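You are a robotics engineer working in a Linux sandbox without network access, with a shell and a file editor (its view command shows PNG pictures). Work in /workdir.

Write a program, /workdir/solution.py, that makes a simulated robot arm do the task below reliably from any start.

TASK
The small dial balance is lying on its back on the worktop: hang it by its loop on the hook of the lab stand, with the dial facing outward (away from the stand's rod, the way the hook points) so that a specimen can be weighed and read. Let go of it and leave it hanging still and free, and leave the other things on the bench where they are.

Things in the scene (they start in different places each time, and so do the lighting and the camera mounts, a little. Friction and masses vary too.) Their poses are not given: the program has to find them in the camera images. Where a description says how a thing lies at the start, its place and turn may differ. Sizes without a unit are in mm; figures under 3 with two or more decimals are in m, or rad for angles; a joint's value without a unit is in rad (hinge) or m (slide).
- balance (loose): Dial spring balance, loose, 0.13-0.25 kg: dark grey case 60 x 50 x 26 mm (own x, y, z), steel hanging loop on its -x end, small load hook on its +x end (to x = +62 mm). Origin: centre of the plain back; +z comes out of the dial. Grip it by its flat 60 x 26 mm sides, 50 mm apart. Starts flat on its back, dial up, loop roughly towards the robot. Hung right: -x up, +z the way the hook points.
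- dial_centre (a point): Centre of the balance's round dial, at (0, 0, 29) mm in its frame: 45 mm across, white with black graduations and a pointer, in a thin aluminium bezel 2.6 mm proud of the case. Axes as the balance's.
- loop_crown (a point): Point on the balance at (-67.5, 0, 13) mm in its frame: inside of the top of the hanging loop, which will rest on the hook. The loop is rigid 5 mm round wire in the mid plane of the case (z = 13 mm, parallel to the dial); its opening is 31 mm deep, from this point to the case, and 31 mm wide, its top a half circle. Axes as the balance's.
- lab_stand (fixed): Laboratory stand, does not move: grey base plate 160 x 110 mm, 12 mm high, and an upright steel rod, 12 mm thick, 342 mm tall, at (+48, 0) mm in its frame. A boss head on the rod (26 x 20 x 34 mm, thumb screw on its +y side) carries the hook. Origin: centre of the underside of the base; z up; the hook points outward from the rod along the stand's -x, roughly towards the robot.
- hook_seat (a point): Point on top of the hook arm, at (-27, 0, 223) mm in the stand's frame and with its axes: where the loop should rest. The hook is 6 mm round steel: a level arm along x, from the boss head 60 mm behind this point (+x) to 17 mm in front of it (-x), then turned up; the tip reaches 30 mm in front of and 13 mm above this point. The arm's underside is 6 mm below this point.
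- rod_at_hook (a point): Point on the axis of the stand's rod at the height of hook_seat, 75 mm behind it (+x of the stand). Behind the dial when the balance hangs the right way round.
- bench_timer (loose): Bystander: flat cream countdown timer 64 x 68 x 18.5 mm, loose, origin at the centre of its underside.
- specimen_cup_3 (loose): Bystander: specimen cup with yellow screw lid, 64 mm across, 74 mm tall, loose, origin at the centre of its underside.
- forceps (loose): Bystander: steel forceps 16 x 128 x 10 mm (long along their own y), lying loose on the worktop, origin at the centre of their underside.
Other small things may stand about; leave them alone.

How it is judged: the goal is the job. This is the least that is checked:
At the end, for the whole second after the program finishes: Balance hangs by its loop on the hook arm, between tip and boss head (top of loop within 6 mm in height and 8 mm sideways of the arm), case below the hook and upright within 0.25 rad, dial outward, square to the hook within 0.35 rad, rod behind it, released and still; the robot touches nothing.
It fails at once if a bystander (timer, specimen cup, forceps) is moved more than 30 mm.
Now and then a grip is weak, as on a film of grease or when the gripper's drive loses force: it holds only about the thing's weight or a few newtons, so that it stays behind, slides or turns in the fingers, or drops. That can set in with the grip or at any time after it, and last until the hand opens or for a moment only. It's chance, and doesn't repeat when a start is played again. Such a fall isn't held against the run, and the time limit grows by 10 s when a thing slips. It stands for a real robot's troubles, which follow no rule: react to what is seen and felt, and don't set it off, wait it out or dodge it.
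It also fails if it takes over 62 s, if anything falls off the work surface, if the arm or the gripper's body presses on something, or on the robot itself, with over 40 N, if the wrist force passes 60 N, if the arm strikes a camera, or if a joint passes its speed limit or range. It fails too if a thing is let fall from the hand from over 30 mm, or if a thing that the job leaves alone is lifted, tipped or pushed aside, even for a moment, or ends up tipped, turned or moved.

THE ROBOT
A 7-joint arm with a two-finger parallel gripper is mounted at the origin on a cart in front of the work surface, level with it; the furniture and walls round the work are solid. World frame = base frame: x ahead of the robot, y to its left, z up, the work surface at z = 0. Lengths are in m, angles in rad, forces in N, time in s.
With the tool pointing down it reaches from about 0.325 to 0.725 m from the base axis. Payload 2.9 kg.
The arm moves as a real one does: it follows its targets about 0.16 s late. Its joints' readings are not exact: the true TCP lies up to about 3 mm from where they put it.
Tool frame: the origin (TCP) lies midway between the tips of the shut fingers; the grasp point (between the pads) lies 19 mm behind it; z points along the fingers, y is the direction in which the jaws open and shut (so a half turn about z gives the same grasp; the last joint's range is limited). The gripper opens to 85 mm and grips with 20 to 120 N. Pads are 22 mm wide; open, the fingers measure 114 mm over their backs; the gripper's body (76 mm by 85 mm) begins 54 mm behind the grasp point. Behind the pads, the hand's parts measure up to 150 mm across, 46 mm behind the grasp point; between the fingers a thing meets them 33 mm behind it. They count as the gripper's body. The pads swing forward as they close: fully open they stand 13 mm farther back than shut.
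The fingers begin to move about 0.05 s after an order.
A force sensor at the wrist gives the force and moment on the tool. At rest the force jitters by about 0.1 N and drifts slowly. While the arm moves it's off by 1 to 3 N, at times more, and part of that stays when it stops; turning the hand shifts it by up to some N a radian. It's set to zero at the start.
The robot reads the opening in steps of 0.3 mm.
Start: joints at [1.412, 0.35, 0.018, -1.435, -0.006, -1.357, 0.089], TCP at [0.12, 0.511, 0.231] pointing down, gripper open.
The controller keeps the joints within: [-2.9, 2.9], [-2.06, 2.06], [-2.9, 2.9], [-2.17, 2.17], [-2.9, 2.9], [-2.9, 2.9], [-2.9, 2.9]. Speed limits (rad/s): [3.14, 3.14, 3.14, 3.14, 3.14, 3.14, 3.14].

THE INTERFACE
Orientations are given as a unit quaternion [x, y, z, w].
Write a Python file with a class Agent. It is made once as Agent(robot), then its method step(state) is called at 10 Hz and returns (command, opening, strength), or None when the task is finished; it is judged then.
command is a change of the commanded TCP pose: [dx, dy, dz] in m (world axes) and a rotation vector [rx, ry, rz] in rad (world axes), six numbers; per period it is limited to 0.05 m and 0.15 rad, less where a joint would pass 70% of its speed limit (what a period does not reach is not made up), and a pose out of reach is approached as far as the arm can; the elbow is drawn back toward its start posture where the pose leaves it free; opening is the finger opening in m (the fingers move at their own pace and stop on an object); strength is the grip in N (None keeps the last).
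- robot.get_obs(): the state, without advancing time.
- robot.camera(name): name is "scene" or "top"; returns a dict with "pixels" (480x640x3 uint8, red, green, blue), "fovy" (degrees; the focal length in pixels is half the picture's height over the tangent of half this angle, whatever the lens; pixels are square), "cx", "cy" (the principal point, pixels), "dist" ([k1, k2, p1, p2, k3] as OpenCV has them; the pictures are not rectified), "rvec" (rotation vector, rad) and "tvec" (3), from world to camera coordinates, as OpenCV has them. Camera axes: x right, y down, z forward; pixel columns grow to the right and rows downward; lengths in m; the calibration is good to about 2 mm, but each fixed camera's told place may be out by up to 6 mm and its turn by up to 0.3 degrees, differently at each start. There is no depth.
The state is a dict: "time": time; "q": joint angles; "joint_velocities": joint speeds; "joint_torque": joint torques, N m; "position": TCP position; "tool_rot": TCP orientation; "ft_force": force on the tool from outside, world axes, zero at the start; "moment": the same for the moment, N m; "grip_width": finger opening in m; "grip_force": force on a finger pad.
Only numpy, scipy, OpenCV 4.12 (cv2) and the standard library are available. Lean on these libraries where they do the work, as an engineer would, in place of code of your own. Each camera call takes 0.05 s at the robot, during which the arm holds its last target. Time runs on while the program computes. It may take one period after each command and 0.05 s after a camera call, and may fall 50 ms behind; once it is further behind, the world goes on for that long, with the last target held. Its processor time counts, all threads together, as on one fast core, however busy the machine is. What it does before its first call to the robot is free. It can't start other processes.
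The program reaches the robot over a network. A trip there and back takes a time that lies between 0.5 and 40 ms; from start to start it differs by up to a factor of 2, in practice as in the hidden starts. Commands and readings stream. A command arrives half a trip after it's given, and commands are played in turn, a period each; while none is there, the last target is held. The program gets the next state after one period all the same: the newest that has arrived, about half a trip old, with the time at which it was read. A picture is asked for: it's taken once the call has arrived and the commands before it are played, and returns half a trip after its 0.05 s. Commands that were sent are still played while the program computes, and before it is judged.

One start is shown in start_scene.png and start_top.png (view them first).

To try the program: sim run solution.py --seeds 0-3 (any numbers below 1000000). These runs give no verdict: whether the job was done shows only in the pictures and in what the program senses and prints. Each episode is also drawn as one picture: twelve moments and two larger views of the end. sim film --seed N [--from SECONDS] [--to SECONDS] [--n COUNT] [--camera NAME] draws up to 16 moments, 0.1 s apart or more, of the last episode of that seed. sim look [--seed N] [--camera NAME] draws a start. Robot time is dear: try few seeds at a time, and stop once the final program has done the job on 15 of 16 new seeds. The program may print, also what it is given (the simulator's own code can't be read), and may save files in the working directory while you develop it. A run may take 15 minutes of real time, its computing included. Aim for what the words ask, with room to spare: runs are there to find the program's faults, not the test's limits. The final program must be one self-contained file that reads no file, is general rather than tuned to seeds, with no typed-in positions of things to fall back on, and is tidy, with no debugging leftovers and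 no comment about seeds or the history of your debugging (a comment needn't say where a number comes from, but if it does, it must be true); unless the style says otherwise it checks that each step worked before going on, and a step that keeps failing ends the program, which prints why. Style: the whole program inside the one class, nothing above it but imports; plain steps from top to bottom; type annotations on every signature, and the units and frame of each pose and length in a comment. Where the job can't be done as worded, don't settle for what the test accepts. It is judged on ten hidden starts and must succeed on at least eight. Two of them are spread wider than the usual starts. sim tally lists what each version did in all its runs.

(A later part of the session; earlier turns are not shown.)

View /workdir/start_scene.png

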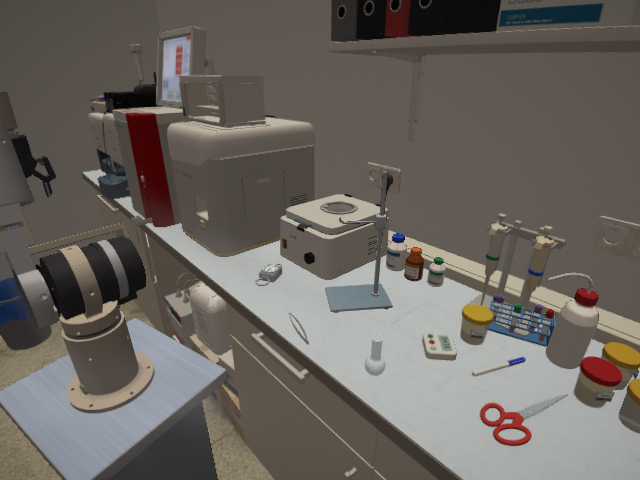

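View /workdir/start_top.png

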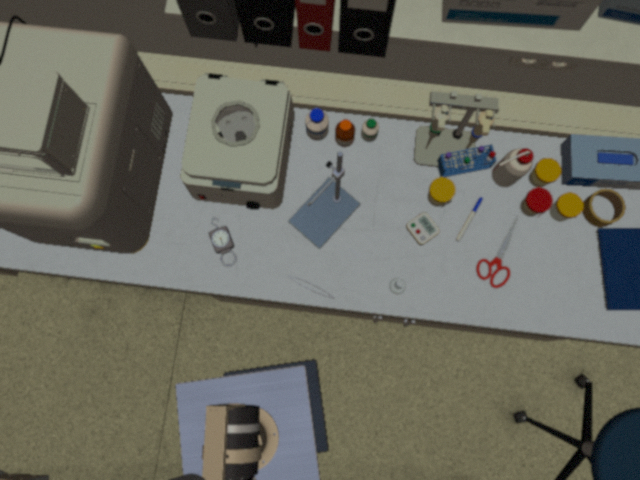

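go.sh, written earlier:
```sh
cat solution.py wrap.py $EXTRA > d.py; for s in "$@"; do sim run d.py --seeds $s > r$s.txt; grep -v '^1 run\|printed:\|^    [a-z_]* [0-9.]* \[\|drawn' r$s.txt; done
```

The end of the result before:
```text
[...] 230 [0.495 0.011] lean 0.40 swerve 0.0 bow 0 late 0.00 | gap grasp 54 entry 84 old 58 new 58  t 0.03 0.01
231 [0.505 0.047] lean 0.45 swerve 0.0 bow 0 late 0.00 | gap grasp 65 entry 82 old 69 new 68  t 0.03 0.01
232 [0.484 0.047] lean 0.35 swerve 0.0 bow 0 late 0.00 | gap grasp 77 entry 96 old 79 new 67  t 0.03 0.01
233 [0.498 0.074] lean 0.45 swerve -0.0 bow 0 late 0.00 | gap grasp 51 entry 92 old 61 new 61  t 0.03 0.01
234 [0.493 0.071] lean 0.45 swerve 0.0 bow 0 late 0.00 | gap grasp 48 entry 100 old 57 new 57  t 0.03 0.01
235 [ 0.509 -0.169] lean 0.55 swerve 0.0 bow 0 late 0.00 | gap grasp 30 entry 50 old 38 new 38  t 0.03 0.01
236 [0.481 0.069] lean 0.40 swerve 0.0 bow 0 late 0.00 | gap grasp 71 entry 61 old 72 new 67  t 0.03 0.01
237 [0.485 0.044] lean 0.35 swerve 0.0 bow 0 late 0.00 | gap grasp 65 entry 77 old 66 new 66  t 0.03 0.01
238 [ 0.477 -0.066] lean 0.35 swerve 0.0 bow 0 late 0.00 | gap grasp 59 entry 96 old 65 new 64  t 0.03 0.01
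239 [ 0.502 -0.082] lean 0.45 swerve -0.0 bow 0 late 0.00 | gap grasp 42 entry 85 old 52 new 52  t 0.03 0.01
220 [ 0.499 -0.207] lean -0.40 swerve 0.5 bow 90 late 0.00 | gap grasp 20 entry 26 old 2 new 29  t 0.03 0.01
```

```bash
cd /workdir && EXTRA=inj.py bash go.sh 220; grep '^    [a-z_]* [0-9.]* \[' r220.txt; tail -2 r220.txt
```

```text
seed 220: stopped at 62.00 s: out of time (62.0 s, 5.8 s of it while the program computed)
  peaks (forces smoothed over 0.04 s; joint_speed as a share of its limit): {'wrist_N': 10.9, 'joint_speed': 0.68}
      lower True 7.0 mm above limit [-3.25  0.43  9.37] err [-0.18  0.27  2.02] trim [-1.81 -1.89  0.  ]
      lying [0.47 0.   0.  ] -1.13 [(-1.12, 0.73), (-1.13, 0.73)]
      slow settle 17.3 18.3 [ 0.84  0.58 -0.32 -2.07 -0.81 -0.8  -0.8 ]
      inject 24.375 0.048708 64.1
      weak 24.5 bring_to_hook 8.8 0.0499
      inject 24.475 0.049896 8.8
      weak over 24.6 bring_to_hook 0.0 0.0502
      weak 24.7 bring_to_hook 0.0 0.0478
    Try 1 failed at 24.8 s: the balance slipped out of the fingers.
      weak over 24.8 start_over 0.0 0.0431
      lying [ 0.5  -0.19  0.  ] 1.58 [(-1.6, 0.63), (1.58, 0.59)]
      slow settle 33.1 34.1 [ 0.05  0.53 -0.22 -1.79 -0.34 -0.79 -1.47]
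      slow settle 39.8 40.4 [ 0.06  0.61 -0.22 -1.65  0.47 -1.14  0.81]
      lower True 15.0 mm above limit [-1.64  0.33  4.54] err [ 0.82 -0.92  1.64] trim [ 0.62 -3.85  0.  ]
      lying [ 0.46 -0.    0.  ] -1.14 [(-1.14, 0.72), (-1.14, 0.73)]
      slow settle 54.7 56.1 [ 0.71  0.44 -0.98 -2.17  0.2   0.05  0.3 ]
      fit 56.1 m 0.61 [  2.2  -0.6   1.6 -51.4] loop [-88.5   3.3 227.5] [0.81 0.55 0.84 1.03 0.58 0.55]
      side True offset -2.1 [-1.42 -4.89 -2.42]
    lay_crosswise 0.0 [ 1.41  0.35  0.02 -1.43 -0.01 -1.36  0.09]
    take_by_tilted_grip 15.6 [ 0.74  0.39 -0.13 -1.97 -0.5  -0.99 -1.04]
    bring_to_hook 20.8 [ 0.8   0.65 -0.39 -2.08 -0.85 -0.68 -0.8 ]
    start_over 24.8 [ 1.08  0.75 -1.16 -2.15 -0.28 -0.25  1.4 ]
    lay_crosswise 27.4 [ 1.04  0.29 -0.39 -1.85  0.15 -1.07  1.81]
    take_by_tilted_grip 45.5 [ 0.51  0.31  0.17 -2.05 -0.64 -1.01 -0.86]
    bring_to_hook 50.2 [ 0.71  0.6  -0.27 -2.14 -0.99 -0.72 -0.66]
    thread_loop 56.1 [ 0.71  0.44 -0.98 -2.17  0.2   0.05  0.3 ]
    seat_loop 58.9 [ 0.41  0.45 -0.76 -2.06  0.22  0.04  0.2 ]
seed 220 drawn, picture: /workdir/pics/film_115_220.png
1 run
```

```bash
cd /workdir && python -m pyflakes solution.py 2>/dev/null; md5sum solution.py; sim run solution.py --seeds 300-303
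```

```text
20f66da5a1704d59aa36785d499eb2bc  solution.py
seed 300: ran (46.63 s, 4.7 s of it while the program computed)
  peaks (forces smoothed over 0.04 s; joint_speed as a share of its limit): {'wrist_N': 14.5, 'joint_speed': 0.58}
  printed:
    Try 1 failed at 7.0 s: the grip gave way.
    The balance hangs still on the hook.
seed 301: ran (40.48 s, 3.97 s of it while the program computed)
  peaks (forces smoothed over 0.04 s; joint_speed as a share of its limit): {'wrist_N': 11.95, 'joint_speed': 0.66}
  printed:
    The balance hangs still on the hook.
seed 302: ran (39.04 s, 3.73 s of it while the program computed)
  peaks (forces smoothed over 0.04 s; joint_speed as a share of its limit): {'wrist_N': 16.66, 'joint_speed': 0.48}
  printed:
    The balance hangs still on the hook.
seed 303: ran (39.98 s, 3.51 s of it while the program computed)
  peaks (forces smoothed over 0.04 s; joint_speed as a share of its limit): {'wrist_N': 12.23, 'joint_speed': 0.61}
  printed:
    The balance hangs still on the hook.
seed 300 drawn, picture: /workdir/pics/film_119_300.png
seed 301 drawn, picture: /workdir/pics/film_119_301.png
seed 302 drawn, picture: /workdir/pics/film_119_302.png
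seed 303 drawn, picture: /workdir/pics/film_119_303.png
4 run
```

View /workdir/pics/film_119_300.png

```bash
cd /workdir && sim run solution.py --seeds 304-307
```

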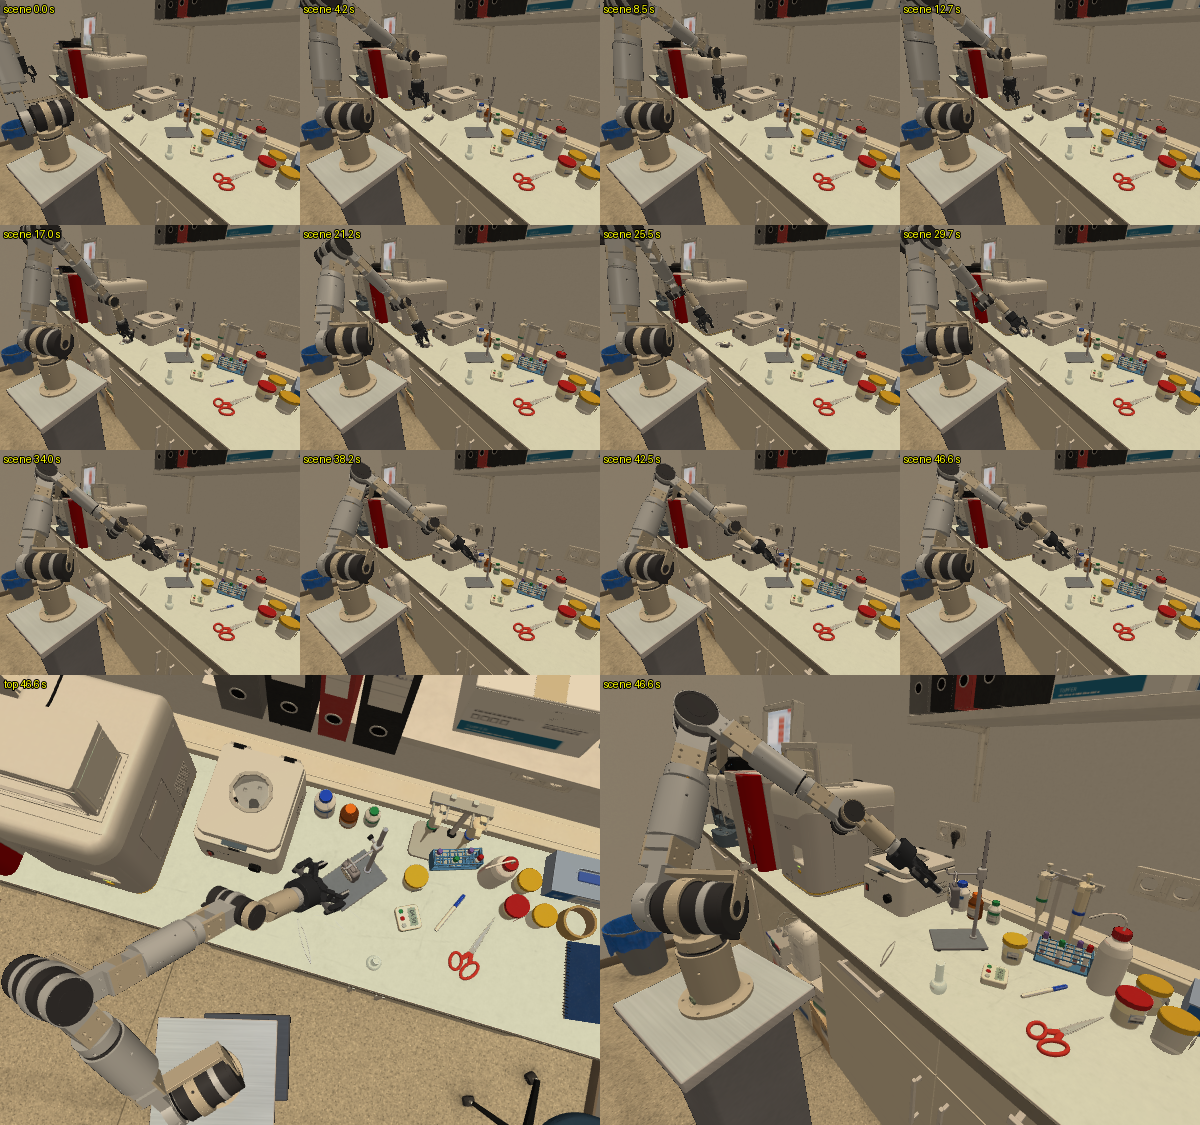

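```text
seed 304: ran (37.83 s, 3.53 s of it while the program computed)
  peaks (forces smoothed over 0.04 s; joint_speed as a share of its limit): {'wrist_N': 16.14, 'joint_speed': 0.36}
  printed:
    The balance hangs still on the hook.
seed 305: ran (36.73 s, 3.79 s of it while the program computed)
  peaks (forces smoothed over 0.04 s; joint_speed as a share of its limit): {'wrist_N': 15.25, 'joint_speed': 0.59}
  printed:
    The balance hangs still on the hook.
seed 306: ran (37.82 s, 3.42 s of it while the program computed)
  peaks (forces smoothed over 0.04 s; joint_speed as a share of its limit): {'wrist_N': 9.07, 'joint_speed': 0.5}
  printed:
    The balance hangs still on the hook.
seed 307: ran (47.46 s, 4.92 s of it while the program computed)
  peaks (forces smoothed over 0.04 s; joint_speed as a share of its limit): {'wrist_N': 9.89, 'joint_speed': 0.69}
  printed:
    Try 1 failed at 21.1 s: the grip gave way.
    The balance hangs still on the hook.
seed 304 drawn, picture: /workdir/pics/film_123_304.png
seed 305 drawn, picture: /workdir/pics/film_123_305.png
seed 306 drawn, picture: /workdir/pics/film_123_306.png
seed 307 drawn, picture: /workdir/pics/film_123_307.png
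4 run
```

```bash
cd /workdir && sim run solution.py --seeds 308-311
```

```bash
cd /workdir && sim run solution.py --seeds 312-315
```

```text
seed 308: ran (38.08 s, 3.58 s of it while the program computed)
  peaks (forces smoothed over 0.04 s; joint_speed as a share of its limit): {'wrist_N': 13.12, 'joint_speed': 0.63}
  printed:
    The balance hangs still on the hook.
seed 309: ran (39.18 s, 3.75 s of it while the program computed)
  peaks (forces smoothed over 0.04 s; joint_speed as a share of its limit): {'wrist_N': 14.25, 'joint_speed': 0.41}
  printed:
    The balance hangs still on the hook.
seed 310: ran (38.48 s, 3.62 s of it while the program computed)
  peaks (forces smoothed over 0.04 s; joint_speed as a share of its limit): {'wrist_N': 12.29, 'joint_speed': 0.68}
  printed:
    The balance hangs still on the hook.
seed 311: ran (44.2 s, 4.86 s of it while the program computed)
  peaks (forces smoothed over 0.04 s; joint_speed as a share of its limit): {'wrist_N': 12.32, 'joint_speed': 0.65}
  printed:
    Try 1 failed at 18.9 s: the grip gave way.
    The balance hangs still on the hook.
seed 308 drawn, picture: /workdir/pics/film_127_308.png
seed 309 drawn, picture: /workdir/pics/film_127_309.png
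seed 310 drawn, picture: /workdir/pics/film_127_310.png
seed 311 drawn, picture: /workdir/pics/film_127_311.png
4 run
```

```text
seed 312: ran (38.52 s, 3.45 s of it while the program computed)
  peaks (forces smoothed over 0.04 s; joint_speed as a share of its limit): {'wrist_N': 17.19, 'joint_speed': 0.45}
  printed:
    The balance hangs still on the hook.
seed 313: ran (47.92 s, 5.32 s of it while the program computed)
  peaks (forces smoothed over 0.04 s; joint_speed as a share of its limit): {'wrist_N': 17.95, 'joint_speed': 0.6}
  printed:
    Try 1 failed at 7.3 s: the grip gave way.
    The balance hangs still on the hook.
seed 314: ran (39.06 s, 3.54 s of it while the program computed)
  peaks (forces smoothed over 0.04 s; joint_speed as a share of its limit): {'wrist_N': 16.5, 'joint_speed': 0.44}
  printed:
    The balance hangs still on the hook.
seed 315: ran (38.64 s, 3.46 s of it while the program computed)
  peaks (forces smoothed over 0.04 s; joint_speed as a share of its limit): {'wrist_N': 21.14, 'joint_speed': 0.45}
  printed:
    The balance hangs still on the hook.
seed 312 drawn, picture: /workdir/pics/film_131_312.png
seed 313 drawn, picture: /workdir/pics/film_131_313.png
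seed 314 drawn, picture: /workdir/pics/film_131_314.png
seed 315 drawn, picture: /workdir/pics/film_131_315.png
4 run
```

```bash
cd /workdir && python - <<'E'
import cv2,glob,numpy as np
T=[]
for s in range(300,316):
    im=cv2.imread(sorted(glob.glob('pics/film_1[123]?_%d.png'%s))[-1])
    a=cv2.resize(im[815:965,890:1040],(300,300),interpolation=cv2.INTER_CUBIC);b=cv2.resize(im[810:960,290:440],(300,300),interpolation=cv2.INTER_CUBIC)
    t=np.vstack([a,b]);t=(t*(235/np.percentile(t,98))).clip(0,255).astype(np.uint8);cv2.putText(t,str(s),(5,20),0,.7,(0,255,255),2);T.append(t)
for k,n in((0,'a'),(8,'b')): cv2.imwrite(n+'.png',np.vstack([np.hstack(T[k:k+4]),np.hstack(T[k+4:k+8])]))
E
sim tally | tail -15; md5sum solution.py; python - <<'E'
import ast,re
s=open('/workdir/solution.py').read();t=ast.parse(s)
print([type(n).__name__ for n in t.body], len(s.splitlines()))
for n in ast.walk(t):
    if isinstance(n,ast.FunctionDef):
        if n.returns is None or any(a.annotation is None and a.arg!='self' for a in n.args.args): print('unannotated',n.name)
        if len(re.findall(r'\b'+n.name+r'\b',s))<2: print('unused',n.name)
for c in re.findall(r'^    ([A-Z_]+) =',s,re.M):
    if len(re.findall(r'\b'+c+r'\b',s))<2: print('unused',c)
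print(re.findall(r'seed|open\(|debug',s))
E
```

View /workdir/a.png

View /workdir/b.png

```text
versions 1-7: 73 runs
version 8, d.py: 3 runs, on seeds 5,14,22; peak wrist force 35 N, highest fall 0 mm, largest shift of a thing to be left alone 0 mm
version 9, d.py: 4 runs, on seeds 13-15,20; peak wrist force 16 N, highest fall 0 mm, largest shift of a thing to be left alone 0 mm
version 10, d.py: 3 runs, on seeds 13-14,20; peak wrist force 21 N, highest fall 0 mm, largest shift of a thing to be left alone 0 mm
version 11, d.py: 8 runs, on seeds 100-107; peak wrist force 15 N, highest fall 0 mm, largest shift of a thing to be left alone 2 mm
version 12, d.py: 8 runs, on seeds 103,208,212,216,219-220,222,239; peak wrist force 26 N, highest fall 0 mm, largest shift of a thing to be left alone 0 mm
version 13, d2.py: 3 runs, on seeds 104,208,216; peak wrist force 15 N, highest fall 0 mm, largest shift of a thing to be left alone 0 mm
version 14, d.py: 4 runs, on seeds 10,14,221-222; peak wrist force 19 N, highest fall 0 mm, largest shift of a thing to be left alone 0 mm
version 15, d.py: 4 runs, on seeds 212,219-220,239; peak wrist force 23 N, highest fall 99 mm, largest shift of a thing to be left alone 0 mm
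version 16, d.py: 3 runs, on seeds 212,219-220; peak wrist force 28 N, highest fall 82 mm, largest shift of a thing to be left alone 0 mm
version 17, d.py: 1 runs, on seeds 220; peak wrist force 63 N, highest fall 86 mm, largest shift of a thing to be left alone 0 mm
version 18, d.py: 1 runs, on seeds 220; peak wrist force 11 N, highest fall 84 mm, largest shift of a thing to be left alone 0 mm
version 19, solution.py as it stands: 16 runs, on seeds 300-315; peak wrist force 21 N, highest fall 0 mm, largest shift of a thing to be left alone 0 mm
20f66da5a1704d59aa36785d499eb2bc  solution.py
['Import', 'ImportFrom', 'Import', 'Import', 'ImportFrom', 'ImportFrom', 'ImportFrom', 'ImportFrom', 'ClassDef'] 842
unused __init__
[]
```

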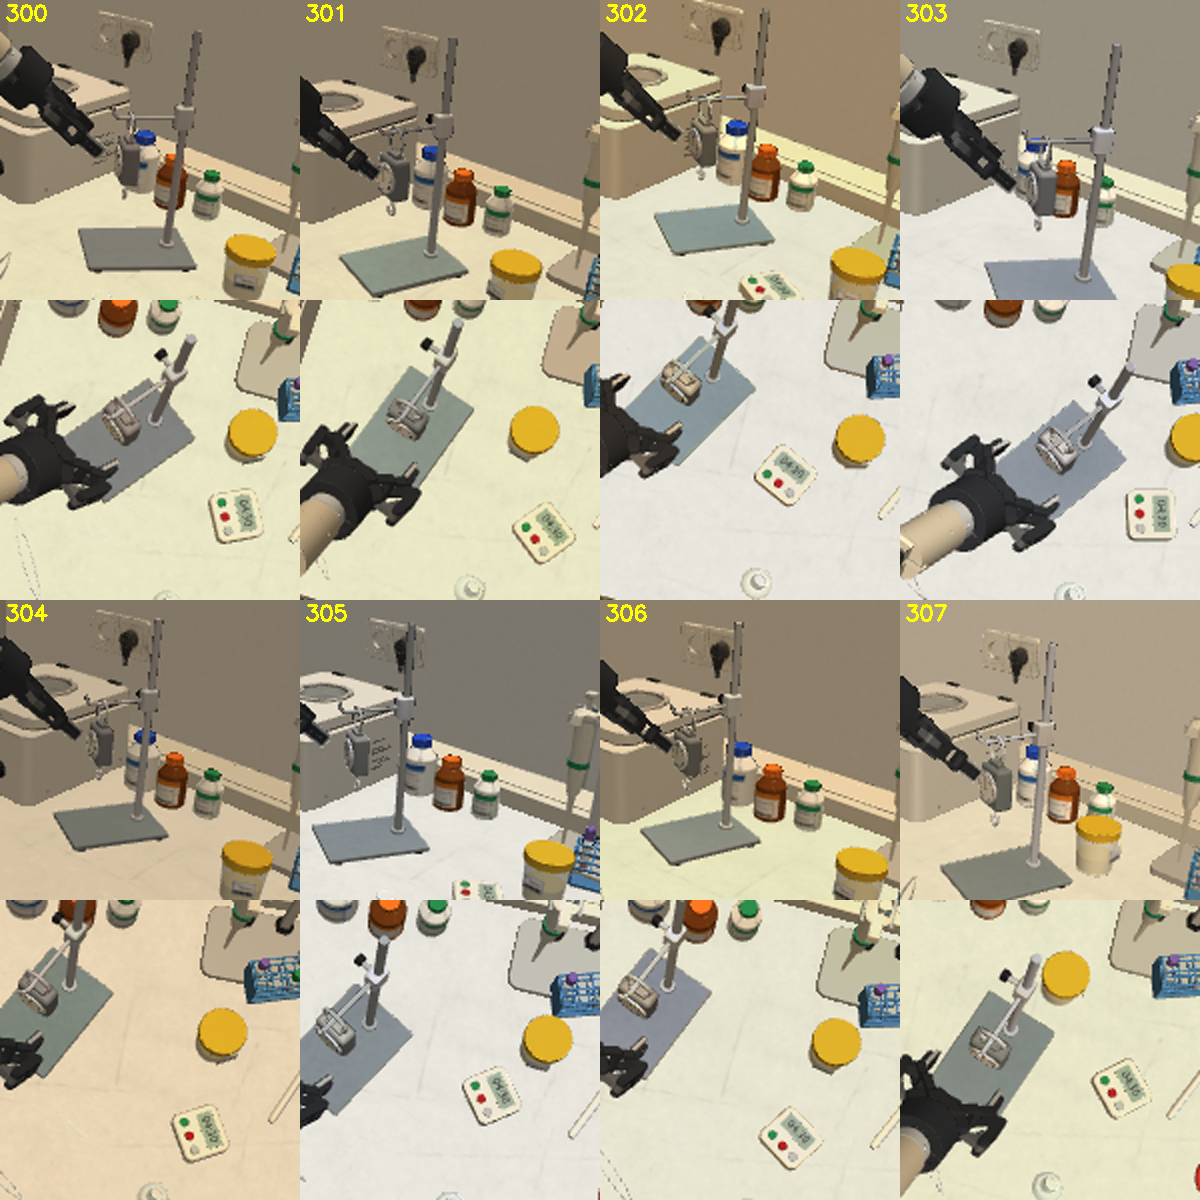

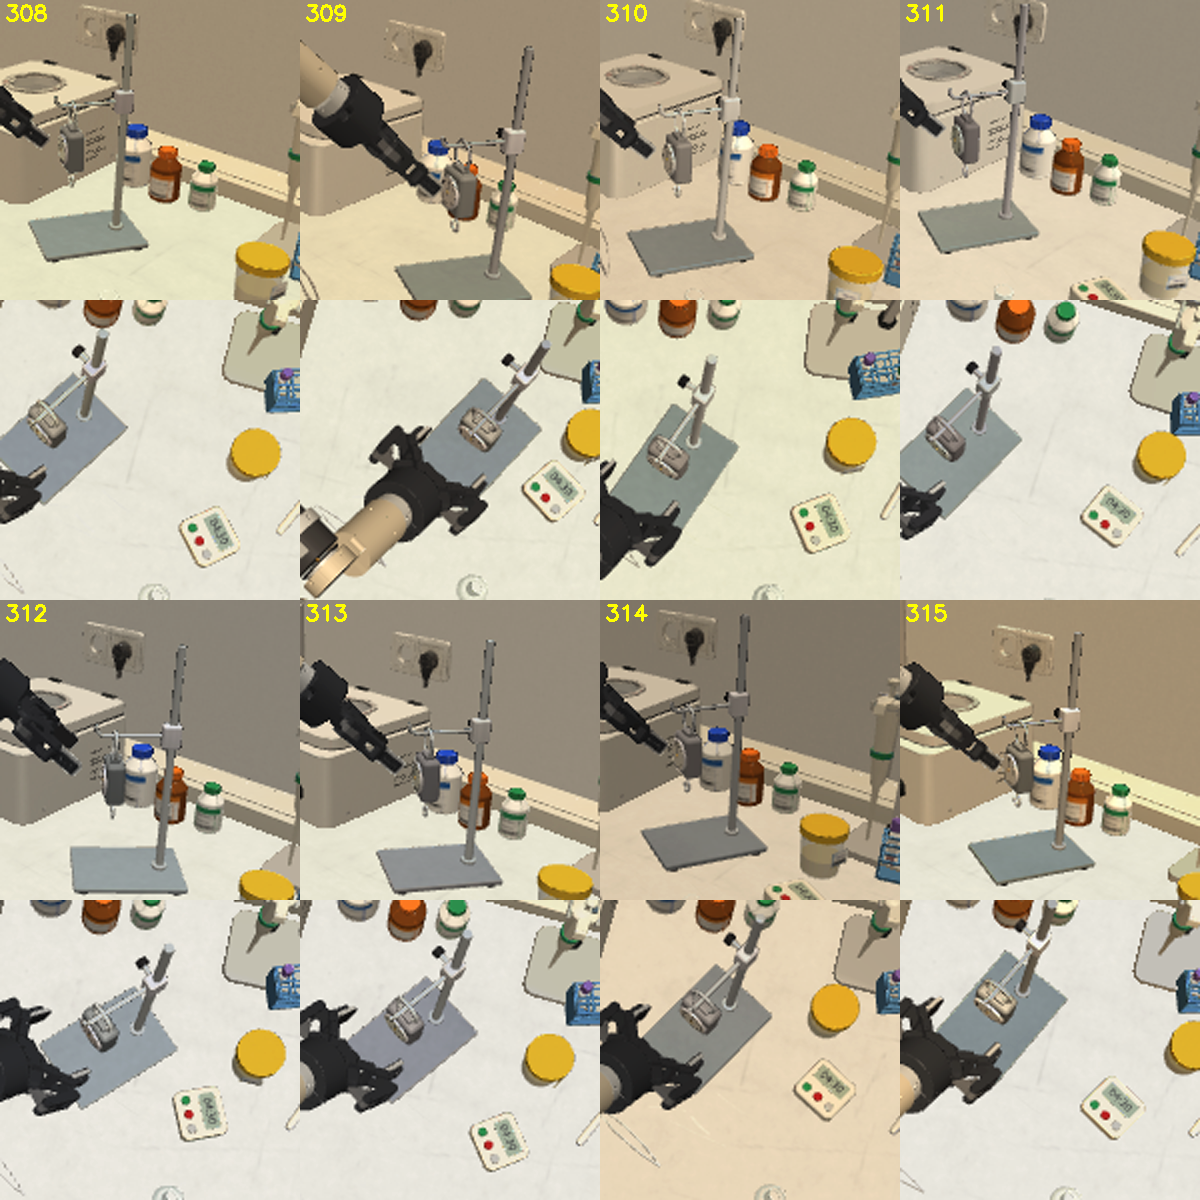

